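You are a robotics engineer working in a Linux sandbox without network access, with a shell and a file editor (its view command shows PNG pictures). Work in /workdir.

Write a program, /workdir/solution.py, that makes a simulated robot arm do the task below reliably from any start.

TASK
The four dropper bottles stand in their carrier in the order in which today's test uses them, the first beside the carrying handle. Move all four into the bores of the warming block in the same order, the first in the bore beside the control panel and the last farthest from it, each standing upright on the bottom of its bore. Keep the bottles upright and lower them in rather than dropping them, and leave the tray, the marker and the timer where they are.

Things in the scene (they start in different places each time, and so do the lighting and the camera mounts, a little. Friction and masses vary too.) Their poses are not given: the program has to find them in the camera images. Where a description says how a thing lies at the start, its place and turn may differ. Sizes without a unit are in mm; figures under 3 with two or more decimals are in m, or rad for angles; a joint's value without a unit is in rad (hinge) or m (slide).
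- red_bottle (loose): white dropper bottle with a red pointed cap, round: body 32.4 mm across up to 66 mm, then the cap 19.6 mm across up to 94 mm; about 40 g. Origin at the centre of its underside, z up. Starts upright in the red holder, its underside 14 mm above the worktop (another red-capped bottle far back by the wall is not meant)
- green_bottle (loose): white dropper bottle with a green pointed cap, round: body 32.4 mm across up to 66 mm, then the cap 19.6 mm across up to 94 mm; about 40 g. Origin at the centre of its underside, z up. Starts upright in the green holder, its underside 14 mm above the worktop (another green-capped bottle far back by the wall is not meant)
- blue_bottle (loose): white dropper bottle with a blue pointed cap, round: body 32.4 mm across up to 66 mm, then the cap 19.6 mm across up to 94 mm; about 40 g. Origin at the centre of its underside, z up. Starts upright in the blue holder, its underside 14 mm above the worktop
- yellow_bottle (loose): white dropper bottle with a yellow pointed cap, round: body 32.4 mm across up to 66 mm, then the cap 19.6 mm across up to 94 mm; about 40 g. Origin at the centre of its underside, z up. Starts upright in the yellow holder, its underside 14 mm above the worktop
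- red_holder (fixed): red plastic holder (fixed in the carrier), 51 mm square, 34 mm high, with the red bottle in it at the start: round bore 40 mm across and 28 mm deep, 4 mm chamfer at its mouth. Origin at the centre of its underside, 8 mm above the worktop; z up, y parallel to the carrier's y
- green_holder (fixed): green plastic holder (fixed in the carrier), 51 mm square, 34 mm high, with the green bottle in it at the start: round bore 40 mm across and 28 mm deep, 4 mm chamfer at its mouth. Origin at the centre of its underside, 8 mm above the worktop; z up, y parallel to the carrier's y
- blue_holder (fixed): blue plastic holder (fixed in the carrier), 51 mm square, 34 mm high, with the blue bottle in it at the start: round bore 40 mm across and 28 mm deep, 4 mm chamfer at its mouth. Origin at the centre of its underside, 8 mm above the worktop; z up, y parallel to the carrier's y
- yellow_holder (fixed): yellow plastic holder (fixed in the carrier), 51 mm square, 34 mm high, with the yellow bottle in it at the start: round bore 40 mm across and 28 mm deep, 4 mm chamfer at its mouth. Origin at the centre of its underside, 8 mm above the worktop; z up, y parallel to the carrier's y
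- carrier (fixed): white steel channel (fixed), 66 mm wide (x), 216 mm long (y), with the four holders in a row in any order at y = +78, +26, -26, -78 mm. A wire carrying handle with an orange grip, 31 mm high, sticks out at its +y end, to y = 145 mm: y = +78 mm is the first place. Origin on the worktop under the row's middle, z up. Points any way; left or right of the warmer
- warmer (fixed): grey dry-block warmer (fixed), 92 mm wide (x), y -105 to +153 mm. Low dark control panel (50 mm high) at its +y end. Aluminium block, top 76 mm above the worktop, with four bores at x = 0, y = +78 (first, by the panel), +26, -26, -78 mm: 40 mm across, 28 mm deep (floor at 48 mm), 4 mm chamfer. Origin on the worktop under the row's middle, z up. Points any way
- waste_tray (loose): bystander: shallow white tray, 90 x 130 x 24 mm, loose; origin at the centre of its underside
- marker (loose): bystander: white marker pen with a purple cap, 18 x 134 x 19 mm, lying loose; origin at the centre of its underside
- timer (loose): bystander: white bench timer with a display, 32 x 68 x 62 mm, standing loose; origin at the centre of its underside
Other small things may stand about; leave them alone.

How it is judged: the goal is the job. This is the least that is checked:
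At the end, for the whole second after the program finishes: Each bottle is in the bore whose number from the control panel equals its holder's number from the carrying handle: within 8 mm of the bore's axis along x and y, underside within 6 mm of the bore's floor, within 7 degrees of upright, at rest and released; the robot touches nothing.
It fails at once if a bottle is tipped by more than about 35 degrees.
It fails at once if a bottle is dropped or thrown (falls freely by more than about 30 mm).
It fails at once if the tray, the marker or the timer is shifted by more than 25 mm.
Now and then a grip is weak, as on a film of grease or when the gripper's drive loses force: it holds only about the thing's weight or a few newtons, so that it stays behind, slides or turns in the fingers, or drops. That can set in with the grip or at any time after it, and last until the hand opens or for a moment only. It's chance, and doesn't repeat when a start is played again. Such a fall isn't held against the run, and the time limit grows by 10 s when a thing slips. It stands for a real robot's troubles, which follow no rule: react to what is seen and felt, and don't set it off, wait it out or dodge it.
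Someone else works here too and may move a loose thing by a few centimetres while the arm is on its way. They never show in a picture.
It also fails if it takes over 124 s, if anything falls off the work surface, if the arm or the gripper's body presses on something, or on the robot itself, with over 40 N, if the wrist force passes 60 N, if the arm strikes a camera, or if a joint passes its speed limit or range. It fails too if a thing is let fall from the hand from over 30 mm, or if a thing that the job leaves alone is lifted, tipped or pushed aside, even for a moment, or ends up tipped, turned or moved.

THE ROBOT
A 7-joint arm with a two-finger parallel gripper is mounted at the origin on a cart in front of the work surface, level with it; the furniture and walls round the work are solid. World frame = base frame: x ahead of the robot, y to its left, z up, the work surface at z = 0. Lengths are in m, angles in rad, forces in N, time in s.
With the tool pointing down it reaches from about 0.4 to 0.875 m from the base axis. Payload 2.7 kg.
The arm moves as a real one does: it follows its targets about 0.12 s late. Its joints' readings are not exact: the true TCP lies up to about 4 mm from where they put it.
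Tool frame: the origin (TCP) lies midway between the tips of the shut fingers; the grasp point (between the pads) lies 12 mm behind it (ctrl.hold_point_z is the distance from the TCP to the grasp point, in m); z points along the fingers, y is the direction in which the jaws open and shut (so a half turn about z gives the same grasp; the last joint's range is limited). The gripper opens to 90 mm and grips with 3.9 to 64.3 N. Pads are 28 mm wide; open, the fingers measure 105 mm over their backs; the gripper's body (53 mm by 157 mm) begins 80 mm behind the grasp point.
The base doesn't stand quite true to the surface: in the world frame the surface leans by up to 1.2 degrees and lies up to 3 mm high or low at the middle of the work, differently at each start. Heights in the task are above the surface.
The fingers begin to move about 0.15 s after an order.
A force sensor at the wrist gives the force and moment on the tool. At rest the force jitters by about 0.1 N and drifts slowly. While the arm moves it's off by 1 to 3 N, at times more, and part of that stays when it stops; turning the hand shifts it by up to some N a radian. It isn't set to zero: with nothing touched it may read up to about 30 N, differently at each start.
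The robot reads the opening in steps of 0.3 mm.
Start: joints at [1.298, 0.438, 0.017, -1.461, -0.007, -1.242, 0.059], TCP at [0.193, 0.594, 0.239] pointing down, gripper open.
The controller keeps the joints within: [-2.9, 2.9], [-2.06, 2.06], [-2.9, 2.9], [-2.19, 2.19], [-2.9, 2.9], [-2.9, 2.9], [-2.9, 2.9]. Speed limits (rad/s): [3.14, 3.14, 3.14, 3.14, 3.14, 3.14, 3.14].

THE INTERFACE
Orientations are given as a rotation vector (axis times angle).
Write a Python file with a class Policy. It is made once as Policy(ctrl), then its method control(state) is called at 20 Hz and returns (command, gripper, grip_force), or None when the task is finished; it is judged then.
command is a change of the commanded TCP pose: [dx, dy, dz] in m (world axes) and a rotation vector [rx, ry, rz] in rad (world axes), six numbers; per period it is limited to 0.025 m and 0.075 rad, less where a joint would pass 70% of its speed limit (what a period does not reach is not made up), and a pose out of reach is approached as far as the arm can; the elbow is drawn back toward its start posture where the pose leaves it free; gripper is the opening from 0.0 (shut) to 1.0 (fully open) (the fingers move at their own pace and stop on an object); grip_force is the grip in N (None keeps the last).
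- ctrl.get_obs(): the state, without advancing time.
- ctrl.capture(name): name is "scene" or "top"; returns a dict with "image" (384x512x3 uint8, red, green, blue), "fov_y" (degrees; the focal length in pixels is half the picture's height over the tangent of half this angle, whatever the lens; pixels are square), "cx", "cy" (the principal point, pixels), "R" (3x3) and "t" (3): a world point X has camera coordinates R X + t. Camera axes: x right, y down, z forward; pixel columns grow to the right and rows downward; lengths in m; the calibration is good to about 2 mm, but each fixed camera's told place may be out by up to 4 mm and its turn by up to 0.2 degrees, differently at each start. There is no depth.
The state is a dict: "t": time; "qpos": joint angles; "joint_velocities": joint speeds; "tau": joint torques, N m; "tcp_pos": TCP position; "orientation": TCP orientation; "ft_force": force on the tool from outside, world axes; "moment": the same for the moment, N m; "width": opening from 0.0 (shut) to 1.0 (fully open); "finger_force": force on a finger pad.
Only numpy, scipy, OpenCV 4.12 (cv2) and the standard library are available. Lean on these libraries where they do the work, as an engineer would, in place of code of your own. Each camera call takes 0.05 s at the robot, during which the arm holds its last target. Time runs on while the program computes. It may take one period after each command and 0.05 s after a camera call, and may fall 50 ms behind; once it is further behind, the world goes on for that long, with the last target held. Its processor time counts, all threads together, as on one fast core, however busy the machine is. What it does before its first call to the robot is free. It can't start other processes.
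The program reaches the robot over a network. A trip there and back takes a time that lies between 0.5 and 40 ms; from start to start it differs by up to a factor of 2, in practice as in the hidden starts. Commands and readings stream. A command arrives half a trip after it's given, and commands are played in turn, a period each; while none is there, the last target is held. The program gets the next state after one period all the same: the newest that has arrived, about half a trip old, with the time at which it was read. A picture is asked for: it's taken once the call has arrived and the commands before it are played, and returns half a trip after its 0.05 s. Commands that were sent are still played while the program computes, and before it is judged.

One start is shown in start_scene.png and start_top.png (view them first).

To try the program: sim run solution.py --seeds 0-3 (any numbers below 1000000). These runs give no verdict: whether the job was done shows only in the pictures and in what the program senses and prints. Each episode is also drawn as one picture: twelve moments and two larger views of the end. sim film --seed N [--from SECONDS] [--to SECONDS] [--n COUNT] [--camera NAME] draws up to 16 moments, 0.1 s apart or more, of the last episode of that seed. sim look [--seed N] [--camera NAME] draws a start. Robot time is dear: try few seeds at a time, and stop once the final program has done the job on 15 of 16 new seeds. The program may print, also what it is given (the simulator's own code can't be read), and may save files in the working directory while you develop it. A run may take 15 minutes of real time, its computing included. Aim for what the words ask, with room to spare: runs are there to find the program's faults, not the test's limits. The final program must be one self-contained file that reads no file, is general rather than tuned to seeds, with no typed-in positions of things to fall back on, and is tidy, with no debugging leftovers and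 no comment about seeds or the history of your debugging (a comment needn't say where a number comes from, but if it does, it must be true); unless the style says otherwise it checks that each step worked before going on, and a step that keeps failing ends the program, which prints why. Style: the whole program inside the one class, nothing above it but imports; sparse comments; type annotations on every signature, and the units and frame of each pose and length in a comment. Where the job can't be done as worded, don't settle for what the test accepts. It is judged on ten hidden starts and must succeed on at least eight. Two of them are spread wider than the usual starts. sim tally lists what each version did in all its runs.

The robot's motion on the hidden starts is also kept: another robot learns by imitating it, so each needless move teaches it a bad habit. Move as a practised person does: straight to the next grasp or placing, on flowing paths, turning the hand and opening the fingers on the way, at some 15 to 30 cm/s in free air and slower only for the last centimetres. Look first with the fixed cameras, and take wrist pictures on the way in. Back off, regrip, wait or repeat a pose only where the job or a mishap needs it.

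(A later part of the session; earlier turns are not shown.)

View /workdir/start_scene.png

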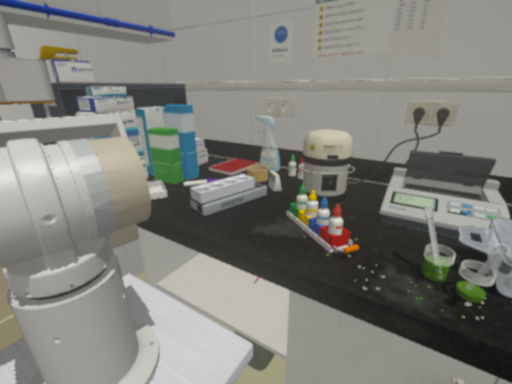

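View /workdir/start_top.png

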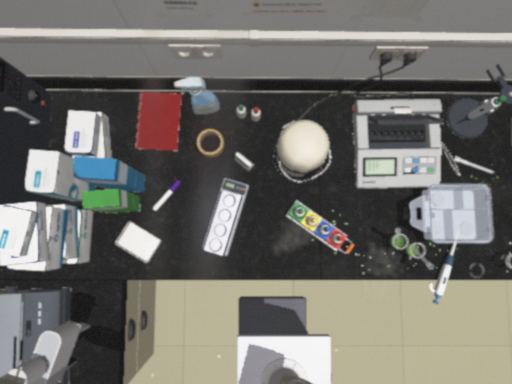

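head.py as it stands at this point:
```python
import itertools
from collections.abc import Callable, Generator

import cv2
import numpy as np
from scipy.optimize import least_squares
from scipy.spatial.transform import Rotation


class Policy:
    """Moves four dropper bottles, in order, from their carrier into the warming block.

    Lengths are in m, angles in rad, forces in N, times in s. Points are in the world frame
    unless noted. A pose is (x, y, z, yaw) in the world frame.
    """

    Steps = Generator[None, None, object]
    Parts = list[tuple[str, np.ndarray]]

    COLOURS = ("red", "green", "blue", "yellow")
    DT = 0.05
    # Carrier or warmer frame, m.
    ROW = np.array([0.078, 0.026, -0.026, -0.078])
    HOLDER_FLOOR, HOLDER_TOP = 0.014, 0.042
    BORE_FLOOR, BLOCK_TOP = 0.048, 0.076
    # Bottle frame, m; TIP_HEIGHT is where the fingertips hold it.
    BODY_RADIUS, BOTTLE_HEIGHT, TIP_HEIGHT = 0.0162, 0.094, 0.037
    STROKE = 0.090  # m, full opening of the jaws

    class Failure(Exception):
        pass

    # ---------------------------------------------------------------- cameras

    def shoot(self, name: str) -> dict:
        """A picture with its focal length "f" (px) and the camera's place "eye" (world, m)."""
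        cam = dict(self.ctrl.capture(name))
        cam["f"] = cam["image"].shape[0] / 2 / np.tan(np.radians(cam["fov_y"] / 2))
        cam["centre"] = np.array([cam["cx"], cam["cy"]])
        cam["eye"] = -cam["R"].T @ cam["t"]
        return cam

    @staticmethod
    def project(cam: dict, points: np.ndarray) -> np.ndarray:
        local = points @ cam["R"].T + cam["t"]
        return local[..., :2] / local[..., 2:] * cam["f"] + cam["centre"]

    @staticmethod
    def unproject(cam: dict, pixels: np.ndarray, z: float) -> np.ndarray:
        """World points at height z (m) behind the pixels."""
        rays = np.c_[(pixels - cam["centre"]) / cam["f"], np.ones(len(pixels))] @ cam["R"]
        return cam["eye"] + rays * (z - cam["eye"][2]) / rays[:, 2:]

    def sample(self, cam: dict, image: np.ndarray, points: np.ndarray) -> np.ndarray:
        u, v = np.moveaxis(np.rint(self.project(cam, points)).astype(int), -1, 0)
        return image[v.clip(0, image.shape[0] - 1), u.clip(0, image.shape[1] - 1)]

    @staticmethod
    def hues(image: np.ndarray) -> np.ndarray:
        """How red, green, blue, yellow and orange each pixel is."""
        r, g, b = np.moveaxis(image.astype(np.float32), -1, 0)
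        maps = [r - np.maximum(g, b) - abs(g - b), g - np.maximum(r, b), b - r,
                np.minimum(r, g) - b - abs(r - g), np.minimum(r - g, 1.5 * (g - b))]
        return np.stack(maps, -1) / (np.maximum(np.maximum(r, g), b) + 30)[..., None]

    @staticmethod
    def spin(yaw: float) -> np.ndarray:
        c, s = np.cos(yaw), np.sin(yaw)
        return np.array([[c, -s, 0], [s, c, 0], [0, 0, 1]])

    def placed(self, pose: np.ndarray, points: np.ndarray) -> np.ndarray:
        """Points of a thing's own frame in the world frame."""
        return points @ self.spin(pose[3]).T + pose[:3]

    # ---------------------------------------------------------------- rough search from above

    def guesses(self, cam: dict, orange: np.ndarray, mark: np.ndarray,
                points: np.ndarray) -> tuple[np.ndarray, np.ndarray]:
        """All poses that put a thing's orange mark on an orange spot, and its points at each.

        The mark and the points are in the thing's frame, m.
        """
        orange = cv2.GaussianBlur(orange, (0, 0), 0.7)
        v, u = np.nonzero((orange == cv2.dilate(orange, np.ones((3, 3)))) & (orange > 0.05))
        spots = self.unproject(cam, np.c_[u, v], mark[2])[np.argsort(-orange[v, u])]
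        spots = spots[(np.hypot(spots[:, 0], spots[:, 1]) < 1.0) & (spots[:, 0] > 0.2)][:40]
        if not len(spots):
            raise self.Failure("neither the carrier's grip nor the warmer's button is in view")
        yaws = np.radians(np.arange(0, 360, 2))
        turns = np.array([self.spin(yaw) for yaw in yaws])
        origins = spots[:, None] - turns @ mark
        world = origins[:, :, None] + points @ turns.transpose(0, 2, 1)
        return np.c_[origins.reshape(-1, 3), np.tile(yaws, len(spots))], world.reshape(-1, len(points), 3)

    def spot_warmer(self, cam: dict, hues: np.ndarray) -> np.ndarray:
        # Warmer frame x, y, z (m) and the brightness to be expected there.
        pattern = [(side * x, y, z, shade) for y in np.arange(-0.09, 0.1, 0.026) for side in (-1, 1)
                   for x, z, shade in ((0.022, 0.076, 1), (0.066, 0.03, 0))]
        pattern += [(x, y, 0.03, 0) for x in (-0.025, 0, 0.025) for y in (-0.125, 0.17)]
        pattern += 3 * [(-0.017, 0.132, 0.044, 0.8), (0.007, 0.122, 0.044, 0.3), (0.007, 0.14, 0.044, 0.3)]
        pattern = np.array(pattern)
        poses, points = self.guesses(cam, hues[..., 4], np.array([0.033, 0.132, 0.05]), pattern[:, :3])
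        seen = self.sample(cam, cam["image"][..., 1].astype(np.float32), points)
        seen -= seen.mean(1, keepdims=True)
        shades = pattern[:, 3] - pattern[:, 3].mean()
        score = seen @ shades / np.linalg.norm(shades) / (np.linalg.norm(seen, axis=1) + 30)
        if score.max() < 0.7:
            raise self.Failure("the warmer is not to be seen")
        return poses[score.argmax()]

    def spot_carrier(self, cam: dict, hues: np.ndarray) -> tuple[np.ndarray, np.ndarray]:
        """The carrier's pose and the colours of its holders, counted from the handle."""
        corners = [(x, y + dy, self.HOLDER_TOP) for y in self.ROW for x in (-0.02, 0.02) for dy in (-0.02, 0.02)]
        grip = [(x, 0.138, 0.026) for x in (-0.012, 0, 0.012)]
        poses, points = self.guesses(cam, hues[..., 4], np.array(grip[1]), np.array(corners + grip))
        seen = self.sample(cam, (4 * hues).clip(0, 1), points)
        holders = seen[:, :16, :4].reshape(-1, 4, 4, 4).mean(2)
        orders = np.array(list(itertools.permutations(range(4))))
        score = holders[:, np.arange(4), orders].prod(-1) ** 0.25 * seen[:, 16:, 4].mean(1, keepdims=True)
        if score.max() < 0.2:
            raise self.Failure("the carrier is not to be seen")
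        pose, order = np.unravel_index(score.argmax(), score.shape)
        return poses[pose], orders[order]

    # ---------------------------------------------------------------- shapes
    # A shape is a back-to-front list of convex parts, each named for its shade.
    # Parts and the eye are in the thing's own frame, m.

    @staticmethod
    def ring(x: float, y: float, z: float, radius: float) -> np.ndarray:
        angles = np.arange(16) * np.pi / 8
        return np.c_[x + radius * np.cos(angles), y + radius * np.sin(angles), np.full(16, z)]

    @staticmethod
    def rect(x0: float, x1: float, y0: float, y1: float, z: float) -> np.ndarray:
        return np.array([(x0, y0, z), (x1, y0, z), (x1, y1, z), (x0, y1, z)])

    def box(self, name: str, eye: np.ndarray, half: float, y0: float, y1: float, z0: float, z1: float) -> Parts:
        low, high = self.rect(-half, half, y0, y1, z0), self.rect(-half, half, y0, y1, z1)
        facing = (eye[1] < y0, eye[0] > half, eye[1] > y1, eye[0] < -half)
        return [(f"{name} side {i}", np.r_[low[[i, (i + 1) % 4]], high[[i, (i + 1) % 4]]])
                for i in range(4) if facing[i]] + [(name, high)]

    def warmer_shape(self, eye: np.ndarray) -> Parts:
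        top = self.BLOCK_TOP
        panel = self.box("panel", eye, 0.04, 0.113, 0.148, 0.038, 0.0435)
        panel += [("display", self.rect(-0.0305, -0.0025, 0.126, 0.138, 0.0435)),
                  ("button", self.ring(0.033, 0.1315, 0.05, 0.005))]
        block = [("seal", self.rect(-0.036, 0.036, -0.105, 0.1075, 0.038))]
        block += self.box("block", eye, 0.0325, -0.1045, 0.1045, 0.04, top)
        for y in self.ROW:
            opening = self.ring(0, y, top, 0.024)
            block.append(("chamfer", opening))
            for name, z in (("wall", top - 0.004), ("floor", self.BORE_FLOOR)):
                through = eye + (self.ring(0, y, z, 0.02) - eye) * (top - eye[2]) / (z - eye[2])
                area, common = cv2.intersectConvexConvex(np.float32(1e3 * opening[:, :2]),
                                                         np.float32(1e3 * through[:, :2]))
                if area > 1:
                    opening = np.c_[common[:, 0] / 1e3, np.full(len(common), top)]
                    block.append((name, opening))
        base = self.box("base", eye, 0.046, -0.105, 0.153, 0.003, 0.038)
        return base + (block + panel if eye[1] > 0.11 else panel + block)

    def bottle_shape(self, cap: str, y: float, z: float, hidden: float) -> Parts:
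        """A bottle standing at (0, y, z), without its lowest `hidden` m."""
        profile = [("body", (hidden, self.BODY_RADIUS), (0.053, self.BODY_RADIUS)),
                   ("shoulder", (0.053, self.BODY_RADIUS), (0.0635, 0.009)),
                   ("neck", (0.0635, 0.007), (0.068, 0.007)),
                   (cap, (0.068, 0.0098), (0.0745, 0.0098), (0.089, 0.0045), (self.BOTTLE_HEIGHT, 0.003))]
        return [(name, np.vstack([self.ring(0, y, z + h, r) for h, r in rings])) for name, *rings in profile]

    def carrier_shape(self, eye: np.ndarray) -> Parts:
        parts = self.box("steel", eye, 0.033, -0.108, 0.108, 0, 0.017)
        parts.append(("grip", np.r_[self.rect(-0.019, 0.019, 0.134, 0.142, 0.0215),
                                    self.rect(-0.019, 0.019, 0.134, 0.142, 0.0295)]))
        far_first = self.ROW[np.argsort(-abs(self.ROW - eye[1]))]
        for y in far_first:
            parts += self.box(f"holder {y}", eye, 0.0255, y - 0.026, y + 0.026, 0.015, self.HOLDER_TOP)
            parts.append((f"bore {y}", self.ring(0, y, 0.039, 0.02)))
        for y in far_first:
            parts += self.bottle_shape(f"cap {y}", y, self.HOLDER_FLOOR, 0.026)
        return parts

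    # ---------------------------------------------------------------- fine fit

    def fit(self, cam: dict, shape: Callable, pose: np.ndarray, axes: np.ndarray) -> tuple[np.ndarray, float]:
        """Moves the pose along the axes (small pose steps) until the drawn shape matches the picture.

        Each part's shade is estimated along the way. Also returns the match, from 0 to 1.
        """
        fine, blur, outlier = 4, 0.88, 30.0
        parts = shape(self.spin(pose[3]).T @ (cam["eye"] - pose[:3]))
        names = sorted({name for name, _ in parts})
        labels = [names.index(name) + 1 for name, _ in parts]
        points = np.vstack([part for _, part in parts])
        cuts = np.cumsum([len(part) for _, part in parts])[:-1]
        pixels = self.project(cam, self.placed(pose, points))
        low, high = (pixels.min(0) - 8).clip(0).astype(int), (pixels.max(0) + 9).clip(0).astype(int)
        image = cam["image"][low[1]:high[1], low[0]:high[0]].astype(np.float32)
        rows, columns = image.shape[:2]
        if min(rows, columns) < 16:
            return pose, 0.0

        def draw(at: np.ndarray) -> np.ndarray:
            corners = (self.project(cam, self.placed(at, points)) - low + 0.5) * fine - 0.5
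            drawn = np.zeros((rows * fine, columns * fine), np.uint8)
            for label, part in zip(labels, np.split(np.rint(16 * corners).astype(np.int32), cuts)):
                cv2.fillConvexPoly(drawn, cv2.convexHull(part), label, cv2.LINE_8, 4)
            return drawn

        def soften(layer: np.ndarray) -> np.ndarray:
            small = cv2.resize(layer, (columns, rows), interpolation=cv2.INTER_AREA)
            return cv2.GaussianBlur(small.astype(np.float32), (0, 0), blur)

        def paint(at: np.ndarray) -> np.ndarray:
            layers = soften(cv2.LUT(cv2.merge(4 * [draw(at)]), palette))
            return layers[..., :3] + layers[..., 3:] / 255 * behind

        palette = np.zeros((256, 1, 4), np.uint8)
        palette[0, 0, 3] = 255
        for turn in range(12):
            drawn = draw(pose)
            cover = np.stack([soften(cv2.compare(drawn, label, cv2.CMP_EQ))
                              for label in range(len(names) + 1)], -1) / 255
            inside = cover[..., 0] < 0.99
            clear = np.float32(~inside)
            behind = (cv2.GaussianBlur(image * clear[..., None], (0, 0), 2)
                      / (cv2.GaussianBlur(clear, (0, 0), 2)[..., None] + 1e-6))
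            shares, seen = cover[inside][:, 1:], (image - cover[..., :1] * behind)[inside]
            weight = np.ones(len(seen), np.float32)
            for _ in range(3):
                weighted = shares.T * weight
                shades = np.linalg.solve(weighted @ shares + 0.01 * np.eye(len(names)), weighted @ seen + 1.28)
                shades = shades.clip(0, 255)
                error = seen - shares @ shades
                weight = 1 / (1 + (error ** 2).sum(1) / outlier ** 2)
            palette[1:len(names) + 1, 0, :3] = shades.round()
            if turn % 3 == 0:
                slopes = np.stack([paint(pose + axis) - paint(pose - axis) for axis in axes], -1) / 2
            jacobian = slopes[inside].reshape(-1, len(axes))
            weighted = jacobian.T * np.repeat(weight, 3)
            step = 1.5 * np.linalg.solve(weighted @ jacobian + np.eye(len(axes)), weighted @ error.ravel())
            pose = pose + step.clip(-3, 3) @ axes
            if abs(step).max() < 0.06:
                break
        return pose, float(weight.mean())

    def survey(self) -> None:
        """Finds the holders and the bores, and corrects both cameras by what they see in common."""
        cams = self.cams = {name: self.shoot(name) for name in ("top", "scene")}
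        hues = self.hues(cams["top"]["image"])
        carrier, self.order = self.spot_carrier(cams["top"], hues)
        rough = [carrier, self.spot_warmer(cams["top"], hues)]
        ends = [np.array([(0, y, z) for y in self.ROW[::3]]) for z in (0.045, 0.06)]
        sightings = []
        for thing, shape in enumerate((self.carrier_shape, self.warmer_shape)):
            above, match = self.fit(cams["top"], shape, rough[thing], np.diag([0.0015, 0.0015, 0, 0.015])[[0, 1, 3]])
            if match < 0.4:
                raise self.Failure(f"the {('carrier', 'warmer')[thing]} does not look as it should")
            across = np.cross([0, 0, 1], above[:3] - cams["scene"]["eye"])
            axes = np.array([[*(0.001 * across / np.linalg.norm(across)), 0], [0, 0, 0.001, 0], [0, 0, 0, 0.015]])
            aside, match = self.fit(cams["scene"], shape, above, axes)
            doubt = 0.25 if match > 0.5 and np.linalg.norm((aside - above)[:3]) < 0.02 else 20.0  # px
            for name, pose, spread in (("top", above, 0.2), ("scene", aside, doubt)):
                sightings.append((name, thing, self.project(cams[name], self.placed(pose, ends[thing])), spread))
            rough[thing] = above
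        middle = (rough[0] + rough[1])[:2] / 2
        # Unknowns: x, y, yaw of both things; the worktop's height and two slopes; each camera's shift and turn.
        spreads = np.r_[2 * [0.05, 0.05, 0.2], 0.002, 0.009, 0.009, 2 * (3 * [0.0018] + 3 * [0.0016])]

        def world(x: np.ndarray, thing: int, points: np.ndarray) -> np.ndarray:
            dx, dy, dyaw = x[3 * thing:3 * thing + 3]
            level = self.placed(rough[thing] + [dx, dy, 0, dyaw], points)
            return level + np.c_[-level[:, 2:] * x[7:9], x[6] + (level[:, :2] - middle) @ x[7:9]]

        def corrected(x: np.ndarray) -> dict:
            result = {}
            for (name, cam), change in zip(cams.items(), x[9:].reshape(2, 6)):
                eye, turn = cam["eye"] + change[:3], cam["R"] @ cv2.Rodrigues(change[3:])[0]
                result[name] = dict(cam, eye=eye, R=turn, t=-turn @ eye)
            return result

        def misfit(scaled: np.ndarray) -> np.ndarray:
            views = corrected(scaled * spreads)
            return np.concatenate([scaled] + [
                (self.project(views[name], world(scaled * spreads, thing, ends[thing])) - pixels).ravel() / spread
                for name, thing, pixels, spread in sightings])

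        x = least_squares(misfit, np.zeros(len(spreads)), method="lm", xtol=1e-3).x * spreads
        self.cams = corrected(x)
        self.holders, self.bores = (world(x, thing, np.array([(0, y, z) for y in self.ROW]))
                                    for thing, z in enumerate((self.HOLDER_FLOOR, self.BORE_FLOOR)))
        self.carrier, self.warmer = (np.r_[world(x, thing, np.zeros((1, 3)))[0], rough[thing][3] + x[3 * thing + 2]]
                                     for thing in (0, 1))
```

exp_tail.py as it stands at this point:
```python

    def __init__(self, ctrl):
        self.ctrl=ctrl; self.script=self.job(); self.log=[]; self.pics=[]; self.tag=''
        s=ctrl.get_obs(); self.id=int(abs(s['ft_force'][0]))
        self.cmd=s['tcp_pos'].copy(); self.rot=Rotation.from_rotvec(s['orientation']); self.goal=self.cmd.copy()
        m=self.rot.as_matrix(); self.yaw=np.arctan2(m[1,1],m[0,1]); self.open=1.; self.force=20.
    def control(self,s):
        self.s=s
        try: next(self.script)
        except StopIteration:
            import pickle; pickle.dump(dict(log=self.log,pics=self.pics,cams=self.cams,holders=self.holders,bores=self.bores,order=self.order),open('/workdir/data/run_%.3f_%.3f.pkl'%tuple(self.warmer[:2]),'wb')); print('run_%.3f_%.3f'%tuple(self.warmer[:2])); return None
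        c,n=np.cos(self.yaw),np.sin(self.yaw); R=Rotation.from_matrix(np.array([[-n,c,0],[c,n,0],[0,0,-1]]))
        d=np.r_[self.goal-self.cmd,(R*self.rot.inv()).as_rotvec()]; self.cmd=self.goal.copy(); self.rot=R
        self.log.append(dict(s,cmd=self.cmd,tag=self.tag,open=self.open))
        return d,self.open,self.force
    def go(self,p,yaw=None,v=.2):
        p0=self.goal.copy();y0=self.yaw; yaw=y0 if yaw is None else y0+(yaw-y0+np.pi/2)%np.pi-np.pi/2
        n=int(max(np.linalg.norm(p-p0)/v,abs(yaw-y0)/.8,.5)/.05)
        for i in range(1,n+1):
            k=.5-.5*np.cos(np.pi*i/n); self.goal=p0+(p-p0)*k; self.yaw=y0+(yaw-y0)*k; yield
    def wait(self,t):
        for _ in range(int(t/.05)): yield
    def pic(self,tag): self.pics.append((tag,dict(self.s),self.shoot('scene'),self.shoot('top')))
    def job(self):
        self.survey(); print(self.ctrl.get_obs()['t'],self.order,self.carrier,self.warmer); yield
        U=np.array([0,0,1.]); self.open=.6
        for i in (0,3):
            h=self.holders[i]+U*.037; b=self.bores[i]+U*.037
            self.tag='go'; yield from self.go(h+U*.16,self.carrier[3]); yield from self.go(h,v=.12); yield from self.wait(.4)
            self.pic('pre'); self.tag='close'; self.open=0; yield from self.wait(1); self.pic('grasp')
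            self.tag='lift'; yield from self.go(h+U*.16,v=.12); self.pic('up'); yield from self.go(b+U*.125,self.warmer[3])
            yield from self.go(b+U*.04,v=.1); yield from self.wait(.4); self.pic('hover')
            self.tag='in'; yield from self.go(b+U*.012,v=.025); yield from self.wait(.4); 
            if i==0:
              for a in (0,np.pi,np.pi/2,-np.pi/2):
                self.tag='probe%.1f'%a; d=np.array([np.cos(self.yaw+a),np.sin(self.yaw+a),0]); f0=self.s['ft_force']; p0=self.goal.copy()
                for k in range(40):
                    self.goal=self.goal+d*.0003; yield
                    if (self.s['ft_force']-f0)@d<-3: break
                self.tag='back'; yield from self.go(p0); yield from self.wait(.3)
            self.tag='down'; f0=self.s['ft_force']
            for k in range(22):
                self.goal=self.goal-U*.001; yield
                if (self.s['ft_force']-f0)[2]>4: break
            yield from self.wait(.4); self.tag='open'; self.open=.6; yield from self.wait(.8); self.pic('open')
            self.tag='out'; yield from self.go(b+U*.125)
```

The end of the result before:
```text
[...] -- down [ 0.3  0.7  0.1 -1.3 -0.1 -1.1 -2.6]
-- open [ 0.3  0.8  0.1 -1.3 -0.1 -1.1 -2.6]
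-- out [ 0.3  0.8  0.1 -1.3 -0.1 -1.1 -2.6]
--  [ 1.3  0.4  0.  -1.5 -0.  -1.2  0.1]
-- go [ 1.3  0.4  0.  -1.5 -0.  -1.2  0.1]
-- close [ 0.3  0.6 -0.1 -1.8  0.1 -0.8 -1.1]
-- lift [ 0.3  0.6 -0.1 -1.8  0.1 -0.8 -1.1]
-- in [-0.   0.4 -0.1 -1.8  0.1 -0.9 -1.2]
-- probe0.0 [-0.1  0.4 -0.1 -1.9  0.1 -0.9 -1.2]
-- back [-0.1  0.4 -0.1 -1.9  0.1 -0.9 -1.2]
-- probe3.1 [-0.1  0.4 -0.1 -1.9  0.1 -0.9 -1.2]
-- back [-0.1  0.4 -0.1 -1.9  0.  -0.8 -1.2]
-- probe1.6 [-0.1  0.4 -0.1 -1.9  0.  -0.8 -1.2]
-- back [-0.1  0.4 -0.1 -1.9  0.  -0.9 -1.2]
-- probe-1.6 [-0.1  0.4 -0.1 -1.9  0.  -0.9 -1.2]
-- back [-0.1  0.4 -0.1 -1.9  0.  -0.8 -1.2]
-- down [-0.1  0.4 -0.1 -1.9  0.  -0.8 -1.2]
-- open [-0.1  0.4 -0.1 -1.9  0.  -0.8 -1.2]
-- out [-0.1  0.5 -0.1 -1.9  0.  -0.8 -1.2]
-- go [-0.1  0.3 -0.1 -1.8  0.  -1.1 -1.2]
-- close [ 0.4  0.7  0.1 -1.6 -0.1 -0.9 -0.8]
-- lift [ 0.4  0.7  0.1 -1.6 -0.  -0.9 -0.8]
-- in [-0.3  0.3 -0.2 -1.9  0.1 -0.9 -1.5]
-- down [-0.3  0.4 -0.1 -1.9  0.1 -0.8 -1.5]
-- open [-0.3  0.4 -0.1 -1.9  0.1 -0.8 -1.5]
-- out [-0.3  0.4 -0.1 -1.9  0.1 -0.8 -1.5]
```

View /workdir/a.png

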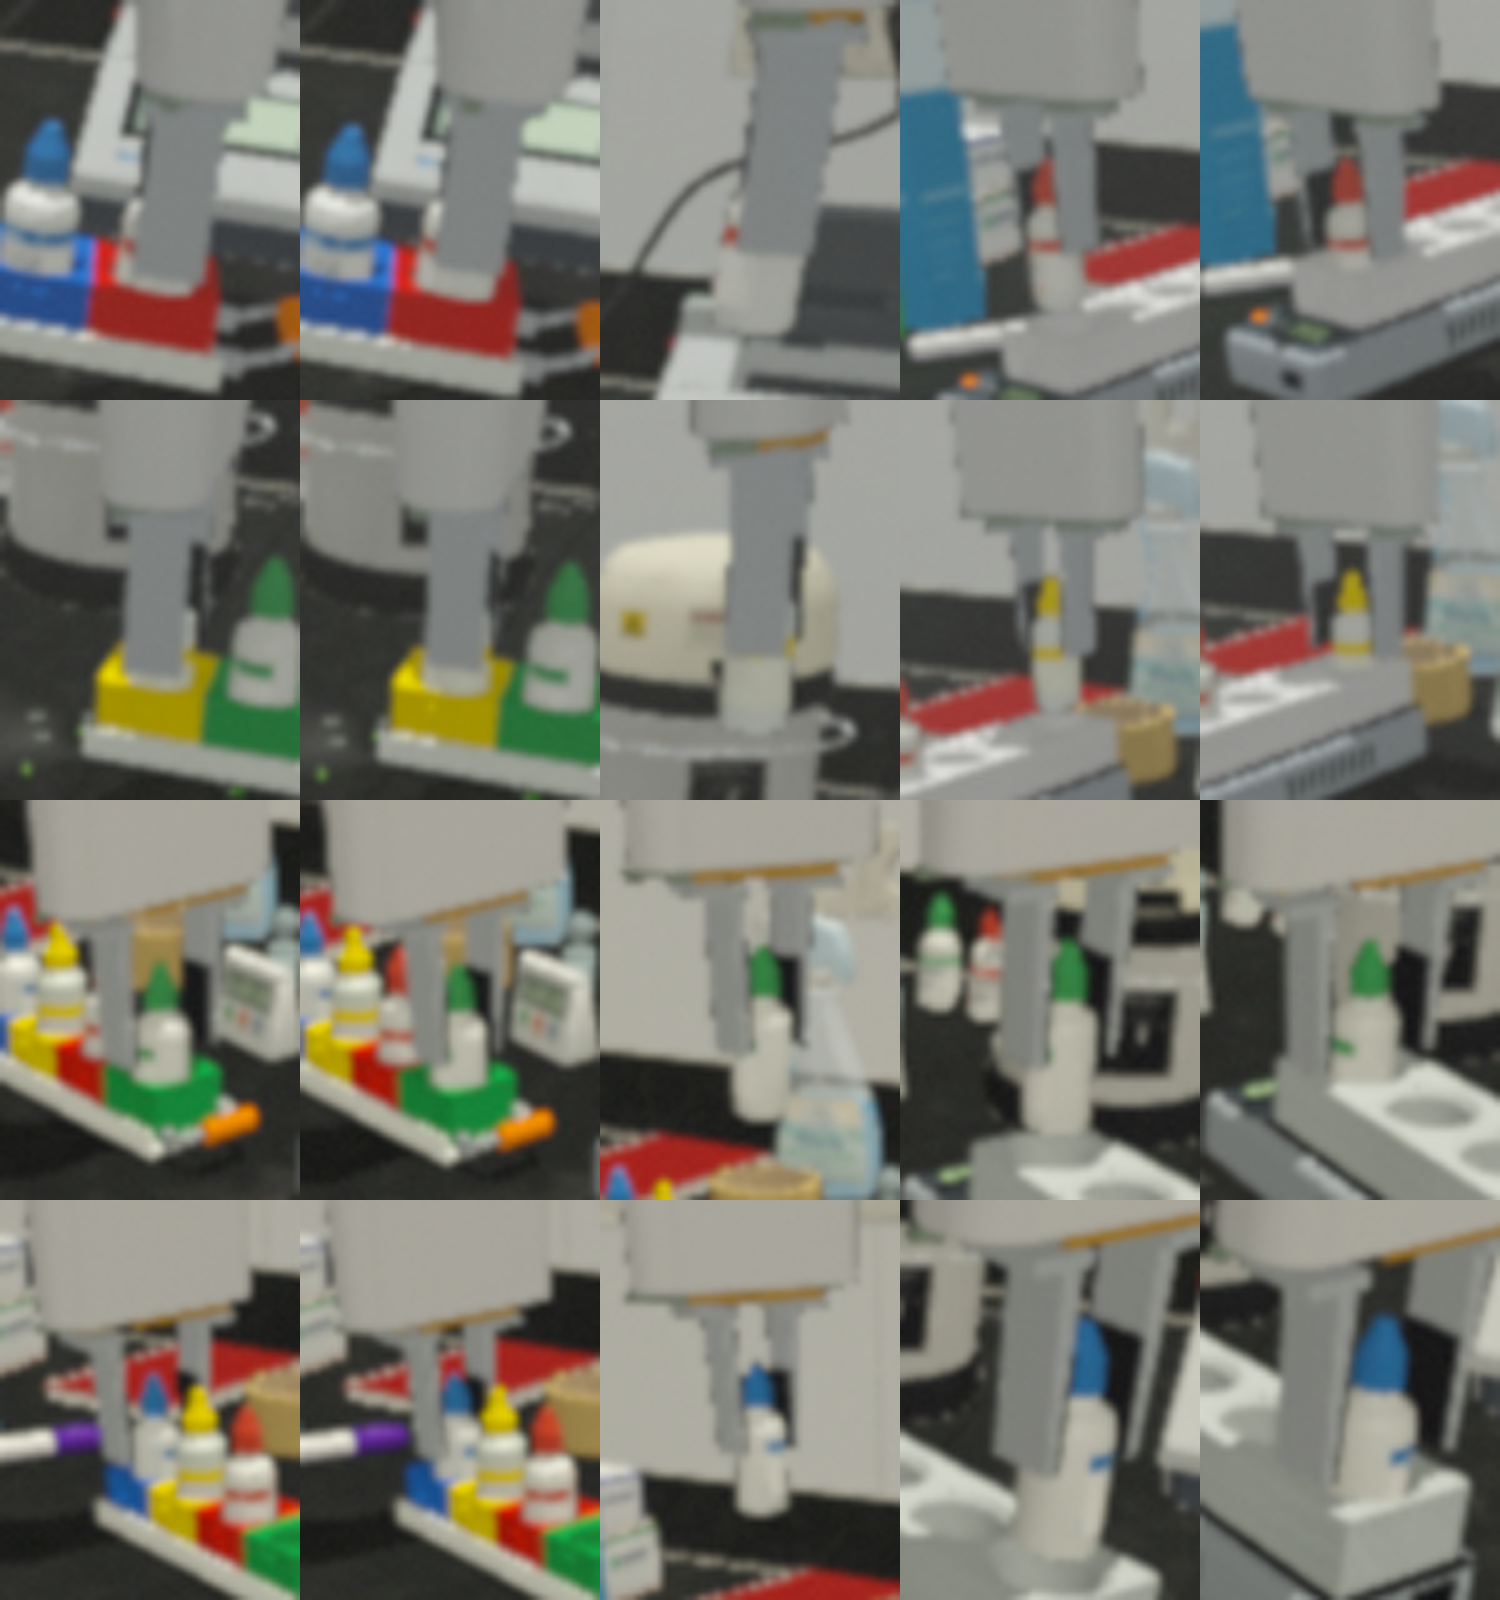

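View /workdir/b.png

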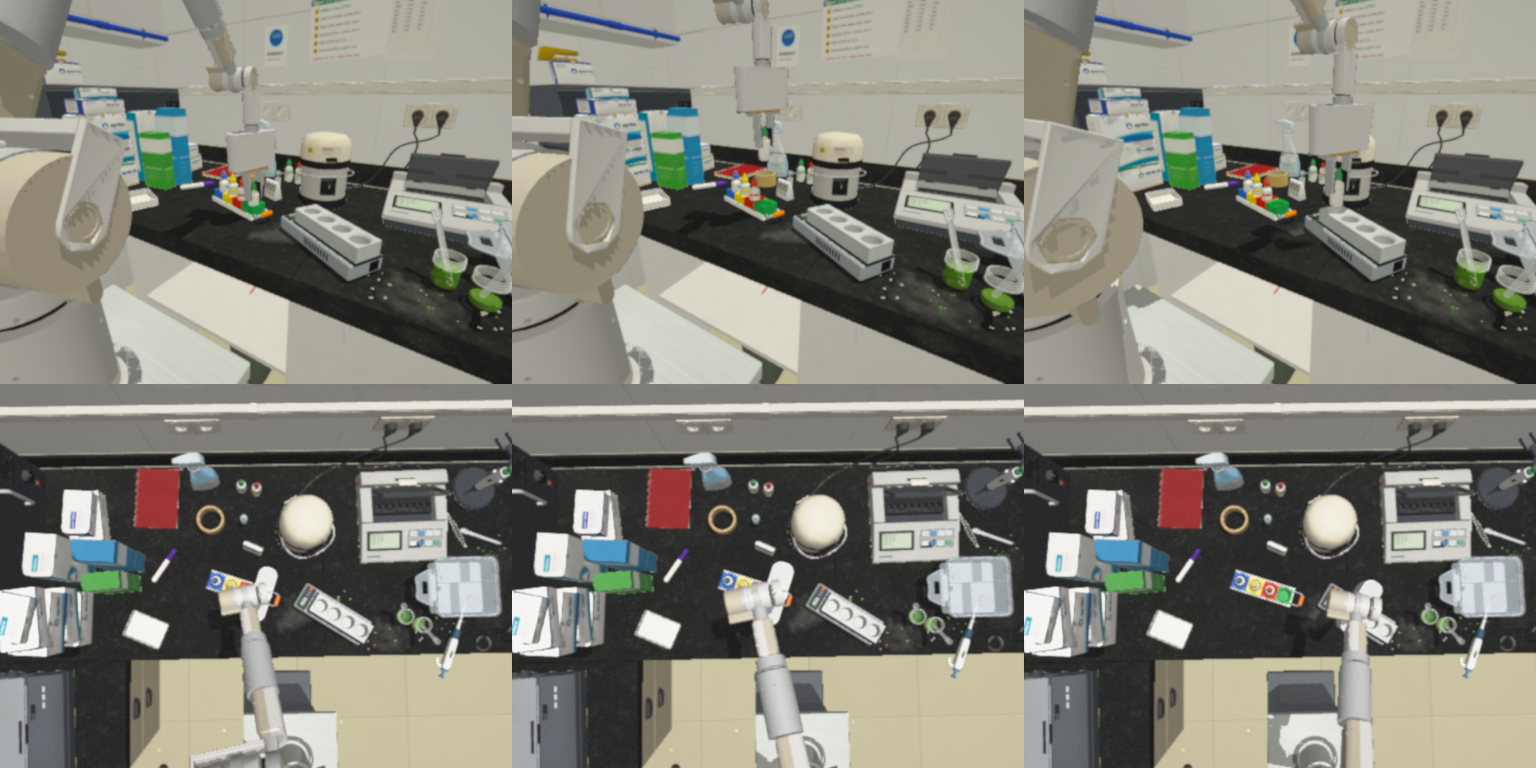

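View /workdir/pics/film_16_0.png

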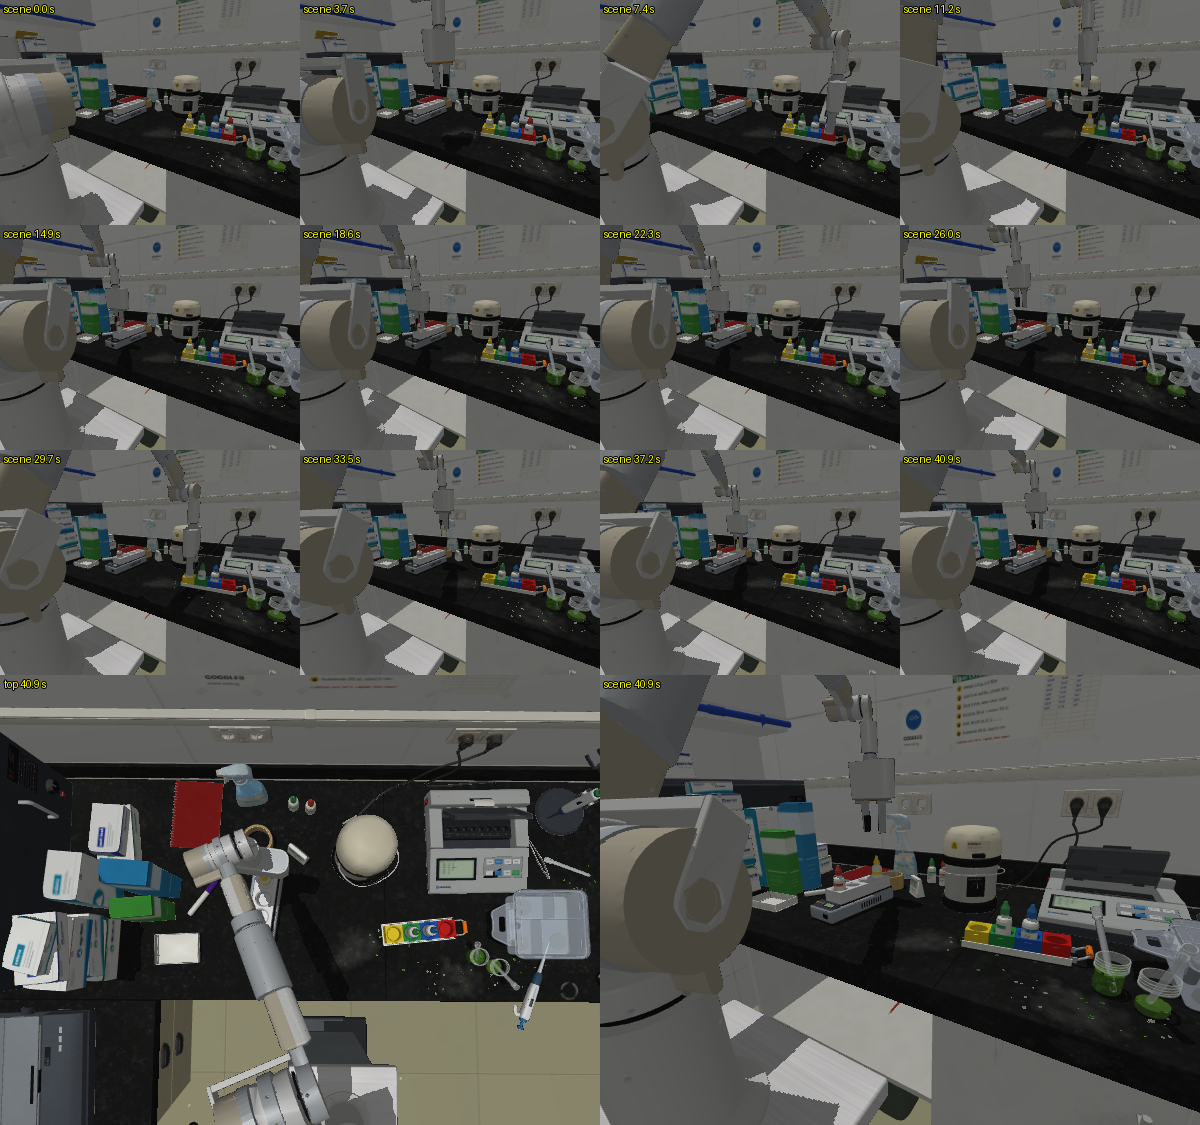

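```bash
cd /workdir; python3 - <<'E'
s=open('head.py').read()
s=s.replace('''BODY_RADIUS, BOTTLE_HEIGHT, TIP_HEIGHT = 0.0162, 0.094, 0.037
    STROKE = 0.090  # m, full opening of the jaws

    class Failure(Exception):
        pass
''','''BODY_RADIUS, BODY_HEIGHT, BOTTLE_HEIGHT, TIP_HEIGHT = 0.0162, 0.066, 0.094, 0.035
    STROKE, OPENING = 0.090, 0.058  # m between the pads: fully open, and open for a bottle
    GRIP = 15.0  # N
    LEVER = 0.24  # m from the force sensor down to a held bottle's foot
    UP = np.array([0.0, 0.0, 1.0])

    class Failure(Exception):
        """The job cannot go on."""

    class Mishap(Exception):
        """A bottle is not where it should be, and has to be looked for."""

    def __init__(self, ctrl: object) -> None:
        self.ctrl = ctrl
        self.state = ctrl.get_obs()
        self.sent_pos = np.array(self.state["tcp_pos"])
        self.sent_turn = Rotation.from_rotvec(self.state["orientation"])
        jaws = self.sent_turn.apply([0, 1, 0])
        # The hand's target: TCP (world, m), heading of the jaws' axis, lean about that axis (rad).
        self.pos, self.yaw, self.lean = self.sent_pos.copy(), float(np.arctan2(jaws[1], jaws[0])), 0.0
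        self.opening = self.STROKE
        self.trim = np.zeros(3)  # world, m: makes up for friction in the joints
        self.trail = [self.pos] * 5
        self.bore_shift = np.zeros(3)  # world, m: where the bores were felt, less where they were seen
        self.script = self.job()

    def control(self, state: dict) -> tuple[np.ndarray, float, float] | None:
        self.state = state
        try:
            next(self.script)
        except StopIteration:
            return None
        except self.Failure as failure:
            print(f"Stopped: {failure}")
            return None
        self.trail = self.trail[1:] + [self.pos.copy()]
        move = self.pos + self.trim - self.sent_pos
        turn = (self.attitude(self.yaw, self.lean) * self.sent_turn.inv()).as_rotvec()
        move *= min(1.0, 0.024 / (np.linalg.norm(move) + 1e-9))
        turn *= min(1.0, 0.07 / (np.linalg.norm(turn) + 1e-9))
        self.sent_pos = self.sent_pos + move
        self.sent_turn = Rotation.from_rotvec(turn) * self.sent_turn
        return np.r_[move, turn], self.opening / self.STROKE, self.GRIP
''')
s+='''
    def map_clutter(self) -> None:
        """Marks, in the top picture, what stands on the dark worktop, and which of it is bulky."""
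        cam = self.cams["top"]
        light = cv2.GaussianBlur(cam["image"].max(2), (0, 0), 1)
        around = [self.placed(self.warmer, self.rect(-0.07, 0.07, -0.13, 0.18, 0) * k) for k in (1, 1.1, 1.2)]
        worktop = np.median(self.sample(cam, light, np.vstack(around)))
        clutter = np.uint8(light > worktop + 45)
        for pose, y1 in ((self.carrier, 0.155), (self.warmer, 0.165)):
            outline = np.vstack([self.rect(-0.052, 0.052, -0.115, y1, z) for z in (0, 0.1)])
            pixels = self.project(cam, self.placed(pose, outline)).astype(np.int32)
            cv2.fillConvexPoly(clutter, cv2.convexHull(pixels), 0)
        bulky = cv2.morphologyEx(clutter, cv2.MORPH_OPEN, cv2.getStructuringElement(cv2.MORPH_ELLIPSE, (33, 33)))
        _, blobs = cv2.connectedComponents(bulky)
        floor = np.isin(blobs, blobs[-1]) & (bulky > 0)
        bulky[floor] = 0
        clutter[cv2.dilate(np.uint8(floor), np.ones((7, 7))) > 0] = 0
        self.clutter = cv2.morphologyEx(clutter, cv2.MORPH_OPEN, np.ones((3, 3)))
        self.bulky = bulky

    def look(self) -> dict:
        """Fresh pictures from the corrected cameras."""
        return {name: dict(cam, image=self.ctrl.capture(name)["image"]) for name, cam in self.cams.items()}

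    # ---------------------------------------------------------------- planning

    @staticmethod
    def attitude(yaw: float, lean: float) -> Rotation:
        c, s = np.cos(yaw), np.sin(yaw)
        return Rotation.from_matrix([[-s, c, 0], [c, s, 0], [0, 0, -1]]) * Rotation.from_rotvec([0, lean, 0])

    def overhang(self, mask: np.ndarray, xy: np.ndarray, yaw: float) -> float:
        """The share of the gripper's body, with a margin, that is over the mask when the TCP is at xy."""
        body = np.array([(x, y, z) for x in np.linspace(-0.092, 0.092, 13)
                         for y in (-0.04, -0.02, 0, 0.02, 0.04) for z in (0.14, 0.22)])
        return self.sample(self.cams["top"], mask, self.placed(np.r_[xy, 0, yaw], body)).mean()

    def jaw_heading(self, place: np.ndarray, row: np.ndarray) -> float:
        """Jaws across the row (a pose), or turned just enough to keep the gripper's body off the clutter."""
        skews = np.radians(np.arange(-35, 36, 5))
        costs = [self.overhang(self.clutter, place[:2], row[3] + skew) + 0.03 * abs(skew) for skew in skews]
        return row[3] + skews[np.argmin(costs)]

    def nearest_turn(self, yaw: float, place: np.ndarray, period: float = np.pi) -> float:
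        """The equivalent heading that takes the least turning and keeps the last joint in its range."""
        options = self.yaw + (yaw - self.yaw) % period + period * np.arange(-2, 2)
        swing = np.arctan2(place[1], place[0]) - np.arctan2(self.pos[1], self.pos[0])
        joint = self.state["qpos"][6] + swing - (options - self.yaw)
        return options[np.argmin(abs(options - self.yaw) + 10 * (abs(joint) - 2.3).clip(0))]

    def ramp(self, duration: float, ease: float = 0.5) -> np.ndarray:
        """Progress from 0 to 1 per period: a steady pace for `duration` s, its ends smoothed over `ease` s."""
        pace = np.convolve(np.ones(int(duration / self.DT) + 1), np.hanning(int(ease / self.DT) + 2)[1:-1])
        return np.cumsum(pace) / pace.sum()

    def headroom(self, xy: np.ndarray, hang: float) -> np.ndarray:
        """The lowest safe TCP height (m) at each xy, with a load that hangs `hang` m under the TCP."""
        reach = 0.04 if hang else 0.056
        need = np.full(len(xy), self.warmer[2] + self.BLOCK_TOP + 0.012)
        for foot in self.feet.values():
            gap = (np.linalg.norm(xy - foot[:2], axis=1) - reach).clip(0)
            need = np.maximum(need, foot[2] + self.BOTTLE_HEIGHT + 0.012 - 5 * gap)
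        return need + hang

    def route(self, goal: np.ndarray, yaw: float, hang: float) -> tuple[np.ndarray, int]:
        """Poses, one per period, that rise, cross and sink to the goal in one sweep.

        Also returns the index from which the motion is straight down.
        """
        start, span = self.pos, (goal - self.pos)[:2]
        distance = np.linalg.norm(span)
        aside = np.array([-span[1], span[0]]) / (distance + 1e-9)

        def curve(progress: np.ndarray, bow: float) -> np.ndarray:
            return start[:2] + np.outer(progress, span) + np.outer(4 * bow * progress * (1 - progress), aside)

        def cost(bow: float) -> float:
            progress = np.linspace(0.1, 0.9, 9)
            xy = curve(progress, bow)
            over = sum(self.overhang(self.bulky, p, self.yaw + k * (yaw - self.yaw)) for p, k in zip(xy, progress))
            return 5 * over + abs(bow) + 3 * (0.39 - np.linalg.norm(xy, axis=1)).clip(0).max()

        bow = min(distance * np.array([0, -0.07, 0.07, -0.15, 0.15, -0.25, 0.25]), key=cost)
        progress = self.ramp(max(distance / 0.28, abs(yaw - self.yaw) / 1.1), 0.6)
        xy = curve(progress, bow)
        # A load is given room to have slid in the fingers on the way.
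        need = self.headroom(xy, hang) + (0.025 * (3 * progress).clip(0, 1) if hang else 0)
        apex = max(need.max() + 0.012, start[2], goal[2])
        left, ahead = np.linalg.norm(xy - start[:2], axis=1), np.linalg.norm(xy - goal[:2], axis=1)
        if hang:
            need = np.minimum(need, start[2] + 0.042 + 4 * left)
        need[(left < 0.0015) | (ahead < 0.0015)] = -np.inf
        rise = start[2] + (apex - start[2]) * self.ramp((apex - start[2]) / 0.2)
        fall = (apex - goal[2]) * self.ramp((apex - goal[2]) / 0.17, 0.6)

        def at(profile: np.ndarray, ticks: np.ndarray, before: float) -> np.ndarray:
            return np.interp(ticks, np.arange(len(profile)), profile, left=before)

        ticks = np.arange(len(progress))
        cross = next(n for n in itertools.count() if (at(rise, ticks + n, start[2]) >= need).all())
        ticks += cross
        sink = next(n for n in itertools.count(max(len(rise) - 6, cross + len(progress) - len(fall) + 4, 0))
                    if (at(rise, ticks, start[2]) - at(fall, ticks - n, 0) >= need).all())
        ticks = np.arange(sink + len(fall))
        done = at(progress, ticks - cross, 0)
        heights = at(rise, ticks, start[2]) - at(fall, ticks - sink, 0)
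        return np.c_[curve(done, bow), heights, self.yaw + done * (yaw - self.yaw)], cross + len(progress)

    # ---------------------------------------------------------------- motion and touch

    def width(self) -> float:
        return self.state["width"] * self.STROKE

    def wrench(self) -> np.ndarray:
        """The force on a held bottle's foot (world, N, not zeroed); the moment shows its level part best."""
        moment = self.state["moment"]
        return np.array([-moment[1] / self.LEVER, moment[0] / self.LEVER, self.state["ft_force"][2]])

    def steady(self) -> None:
        """Trims away the level tracking error while the hand moves straight down."""
        if np.linalg.norm((self.trail[0] - self.pos)[:2]) < 0.002:
            self.trim[:2] = (self.trim + 0.13 * (self.trail[0] - self.state["tcp_pos"]))[:2].clip(-0.004, 0.004)

    def check_hold(self) -> None:
        if self.width() < 0.012:
            raise self.Mishap("it left the fingers")

    def hang(self) -> float:
        """How far the held bottle's foot is under the TCP (m), at the least."""
        return self.TIP_HEIGHT if self.width() > 0.027 else self.BODY_HEIGHT

    def pause(self, duration: float) -> Steps:
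        for _ in range(round(duration / self.DT)):
            yield

    def glide(self, goal: np.ndarray, speed: float) -> Steps:
        start = self.pos
        for progress in self.ramp(np.linalg.norm(goal - start) / speed, 0.3):
            self.pos = start + progress * (goal - start)
            yield

    def release(self) -> Steps:
        self.opening = self.OPENING
        for _ in range(30):
            yield
            if self.width() > 2 * self.BODY_RADIUS + 0.006:
                return
        raise self.Failure("the fingers do not open")

    def reach(self, goal: np.ndarray, yaw: float) -> Steps:
        """Takes the open hand to the goal (TCP), stopping if the fingers land on something."""
        self.opening = self.OPENING
        poses, straight = self.route(goal, yaw, 0.0)
        rest = self.wrench()
        for tick, pose in enumerate(poses):
            self.pos, self.yaw = pose[:3], pose[3]
            if tick < straight - 6:
                self.trim *= 0.9
                rest += 0.3 * (self.wrench() - rest)
            elif (self.wrench() - rest)[2] > 8:
                self.pos = np.r_[self.pos[:2], self.state["tcp_pos"][2] + 0.003]
                if self.pos[2] > goal[2] + 0.015:
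                    raise self.Mishap("the fingers landed on something")
                return
            else:
                self.steady()
            yield

    def grip(self) -> Steps:
        last = self.width()
        for _ in range(30):
            yield
            self.steady()
            if abs(self.width() - last) < 0.0005 and last < self.OPENING - 0.012:
                break
            last = self.width()
        if abs(self.width() - 2 * self.BODY_RADIUS) > 0.004:
            raise self.Mishap(f"the fingers shut to {1e3 * self.width():.0f} mm")

    def carry(self, floor: np.ndarray, yaw: float) -> Steps:
        """Lifts the held bottle and brings it above a bore whose floor is given."""
        hang = self.hang()
        poses, straight = self.route(floor + (hang + 0.03) * self.UP, yaw, hang)
        for pose in poses[:straight]:
            self.check_hold()
            self.pos, self.yaw = pose[:3] + (self.pos[2] * 0) * self.UP, pose[3]
            self.trim *= 0.9
            yield

    def lower(self, floor: float) -> Steps:
        """Sinks the held bottle toward a floor at this height (m), giving way sideways, until it is borne.

        Returns the TCP height (m) at which it stopped, and whether it was felt to bear.
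        """
        speed = max(0.0, (self.trail[-2] - self.trail[-1])[2] / self.DT)
        rest, touched, borne, stalled = self.wrench(), False, 0, 0
        for _ in range(200):
            self.check_hold()
            height, force = self.state["tcp_pos"][2], self.wrench() - rest
            sideways = np.linalg.norm(force[:2]) - 0.7 - 0.2 * max(force[2], 0)
            foot = self.pos[2] - self.hang() - floor
            if height - self.hang() - floor > 0.045 and force[2] < 4:
                rest += 0.5 * force
            elif sideways > 0:
                touched = True
                self.pos = self.pos + np.r_[force[:2], 0] / np.linalg.norm(force[:2]) * min(3e-4 * sideways, 7e-4)
            if not touched:
                self.steady()
            if force[2] > 4:
                speed, borne = 0.0, borne + (sideways <= 0)
                self.pos = np.r_[self.pos[:2], height - 0.0015]
                if borne >= (2 if height - self.TIP_HEIGHT - floor < 0.02 else 10):
                    return height, True
            elif self.pos[2] < floor + self.TIP_HEIGHT - 0.008:
                stalled += 1
                if stalled > 5:
                    return height, False
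            else:
                wanted = min(np.sqrt(0.04 ** 2 + 0.5 * max(foot - 0.034, 0)),
                             np.sqrt(0.012 ** 2 + 0.2 * max(foot - 0.003, 0)), 0.17)
                speed = min(wanted, speed + 0.6 * self.DT, 0.02 if borne else 1)
                self.pos = self.pos - speed * self.DT * self.UP
            yield
        raise self.Failure("the bottle neither goes down nor comes to rest")

    def feel_wall(self) -> Steps:
        """Whether the held bottle, raised a little, meets a bore's wall when moved along the jaws' axis."""
        yield from self.glide(np.r_[self.pos[:2], self.state["tcp_pos"][2] + 0.006], 0.04)
        yield from self.pause(0.2)
        start, rest, walls = self.pos, self.wrench(), []
        for side in (1, -1):
            step = side * 0.0007 * self.spin(self.yaw)[:, 0]
            while (self.pos - start) @ step < 0.012 * 0.0007 and (rest - self.wrench()) @ step < 1.2 * 0.0007:
                self.pos = self.pos + step
                yield
            if (rest - self.wrench()) @ step >= 1.2 * 0.0007:
                walls.append(self.state["tcp_pos"])
            else:
                break
        inside = len(walls) == 2
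        yield from self.glide(np.r_[np.mean(walls, 0)[:2], start[2]] if inside else start, 0.04)
        return inside

    def insert(self, bore: np.ndarray) -> Steps:
        """Stands the held bottle on the floor of the bore."""
        aim = bore + self.bore_shift
        offsets = [0.007 * self.spin(angle)[:, 0] for angle in np.radians([0, 180, 60, 240, 120, 300])]
        for offset in offsets + [None]:
            height, borne = yield from self.lower(aim[2])
            short = height - self.TIP_HEIGHT - aim[2]
            if short > 0.02:
                # Either it has slid in the fingers and is down already, or it stands on the block's top.
                if (yield from self.feel_wall()):
                    yield from self.lower(height - self.hang())
                    return
            else:
                self.bore_shift[:2] = (self.pos - bore)[:2]
                if borne and abs(short) < 0.005:
                    self.bore_shift[2] += short
                return
            if offset is None:
                raise self.Failure("the bore cannot be found by touch")
            yield from self.glide(np.r_[(aim + offset)[:2], self.pos[2]], 0.04)
            yield from self.pause(0.15)

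    # ---------------------------------------------------------------- the job

    def transfer(self, number: int) -> Steps:
        foot, bore = self.feet[number], self.bores[number]
        yaw = self.nearest_turn(self.jaw_heading(foot, self.carrier), foot)
        yield from self.reach(foot + self.TIP_HEIGHT * self.UP, yaw)
        self.opening = 0.0
        yield from self.grip()
        del self.feet[number]
        yield from self.carry(bore + self.bore_shift, self.nearest_turn(self.jaw_heading(bore, self.warmer), bore))
        yield from self.insert(bore)
        yield from self.release()
        self.feet[number] = bore

    def job(self) -> Steps:
        self.survey()
        self.map_clutter()
        self.feet = dict(enumerate(self.holders))  # world, m: where each standing bottle's underside is
        yield
        for number in range(4):
            try:
                yield from self.transfer(number)
            except self.Mishap as mishap:
                print(number, mishap)
                yield from self.pause(1.0)
                self.opening = self.OPENING
                yield from self.glide(np.r_[self.pos[:2], 0.22], 0.2)
        yield from self.glide(self.pos + 0.095 * self.UP, 0.2)
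        yield from self.pause(0.2)
'''
s=s.replace(" + (self.pos[2] * 0) * self.UP","")
open('solution.py','w').write(s)
E
cat > dev_tail.py <<'E'

_P=Policy
class Policy(_P):
    def __init__(s,ctrl):
        s.log=[];s.pics=[];s.tag='';super().__init__(ctrl)
    def look(s):
        v=super().look(); s.pics.append((s.tag,dict(s.state),v,s.pos.copy(),s.yaw)); return v
    def control(s,st):
        import pickle
        r=super().control(st)
        g=s.script;n=[]
        while g is not None and hasattr(g,'gi_code'): n.append(g.gi_code.co_name); g=g.gi_yieldfrom
        s.tag='/'.join(n[1:])
        s.log.append(dict(st,pos=s.pos.copy(),trim=s.trim.copy(),tag=s.tag,w=s.wrench(),yaw=s.yaw,opening=s.opening,shift=s.bore_shift.copy()))
        if r is None:
            s.look()
            fn='run_%.3f_%.3f'%tuple(s.warmer[:2])
            pickle.dump({k:getattr(s,k,None) for k in 'log pics cams holders bores order carrier warmer clutter bulky'.split()},open('/workdir/data/%s.pkl'%fn,'wb')); print(fn)
            for tag,grp in itertools.groupby(s.log,lambda e:e['tag']):
                G=list(grp);e=G[-1];W=np.array([x['w'] for x in G]);wd=[x['width']*90 for x in G];ff=[x['finger_force'] for x in G]
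                if tag.endswith('carry') and (min(wd)<31.5 or min(ff[1:])<13): print('  WEAK carry t=%.1f'%G[0]['t'],'width',np.round(wd[::3],0),'ff',np.round(ff[::3],0))
                elif tag.endswith('lower'):
                    i=np.argmin(np.linalg.norm(s.bores[:,:2]-e['pos'][:2],axis=1)); k=min(10,len(W)-1)
                    print('  lower %d t=%.1f %.2fs'%(i,G[0]['t'],e['t']-G[0]['t']),'end',((e['tcp_pos']-s.bores[i]-[0,0,s.TIP_HEIGHT])*1e3).round(1),'lat %.1f up %.1f w %.1f ff %.0f'%(np.linalg.norm((W[k:]-W[k])[:,:2],axis=1).max(),(W[k:]-W[k])[:,2].max(),min(wd),min(ff)))
                elif tag.split('/')[-1] not in('reach','grip','carry','release','') and tag.count('/'): print('  ',tag,'t=%.1f'%G[0]['t'])
        return r
E
cat > dev.sh <<'E'
cat solution.py dev_tail.py $2 > dev.py; sim run dev.py --seeds $1 | grep -v -e "drawn" -e "printed:" | sed 's/peaks (forces.*limit)//'
E
sh dev.sh 2-5
```

```text
seed 2: ran (36.81 s, 0.62 s of it while the program computed)
  : {'wrist_N': 20.37, 'joint_speed': 0.44}
    run_0.588_0.148
      lower 0 t=8.3 2.20s end [-1.3 -1.4 -2.7] lat 2.8 up 13.8 w 32.4 ff 15
      lower 1 t=16.6 1.60s end [-1.6 -0.7  0.6] lat 1.2 up 10.6 w 32.1 ff 15
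      lower 2 t=24.3 1.85s end [-1.4 -0.6  0.2] lat 1.1 up 6.2 w 32.1 ff 15
      lower 3 t=32.3 1.85s end [-1.3 -0.5 -0.1] lat 1.0 up 7.0 w 32.1 ff 15
seed 3: ran (33.52 s, 0.47 s of it while the program computed)
  : {'wrist_N': 24.05, 'joint_speed': 0.32}
    run_0.517_-0.115
      lower 0 t=7.2 1.30s end [-0.2 -0.3  1.8] lat 1.2 up 8.7 w 32.1 ff 15
      lower 1 t=14.9 1.50s end [0.2 0.3 1.6] lat 1.4 up 9.3 w 32.1 ff 15
      lower 2 t=22.3 1.60s end [-0.4 -0.4  0.6] lat 1.5 up 7.5 w 32.1 ff 15
      lower 3 t=29.3 1.55s end [-0.3  0.2 -0. ] lat 1.4 up 10.1 w 32.1 ff 15
seed 4: ran (34.13 s, 0.65 s of it while the program computed)
  : {'wrist_N': 22.49, 'joint_speed': 0.33}
    3 it left the fingers
    run_0.477_0.307
      WEAK carry t=5.2 width [32. 32. 32. 32. 32. 32. 32. 32. 32. 32. 32. 32. 32. 32. 32. 32. 32.] ff [15.  4.  2. 15. 15. 15. 15. 15. 15. 15. 15. 15. 15. 15. 15. 15. 15.]
      lower 0 t=7.8 1.20s end [-0.  -0.2  3.5] lat 0.7 up 8.4 w 32.1 ff 15
      lower 1 t=15.1 1.65s end [ 0.3 -0.   2.6] lat 0.9 up 8.9 w 32.1 ff 15
      lower 2 t=22.8 1.55s end [0.2 0.  2.7] lat 0.7 up 8.4 w 32.1 ff 15
      WEAK carry t=29.5 width [32. 32. 32. 32. 20.] ff [15.  4.  2.  2.  2.]
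seed 5: ran (33.46 s, 0.53 s of it while the program computed)
  : {'wrist_N': 25.85, 'joint_speed': 0.23}
    run_0.537_-0.026
      lower 0 t=6.5 1.55s end [ 0.1 -0.3 -1. ] lat 0.6 up 7.8 w 32.1 ff 15
      lower 1 t=14.2 1.50s end [ 0.2 -0.2 -1.2] lat 0.8 up 4.6 w 32.1 ff 15
      lower 2 t=21.8 1.50s end [ 0.3 -0.4 -1.1] lat 1.3 up 6.2 w 32.4 ff 15
      lower 3 t=29.3 1.40s end [ 0.1 -0.1 -0.8] lat 1.1 up 5.2 w 32.4 ff 15
4 run
```

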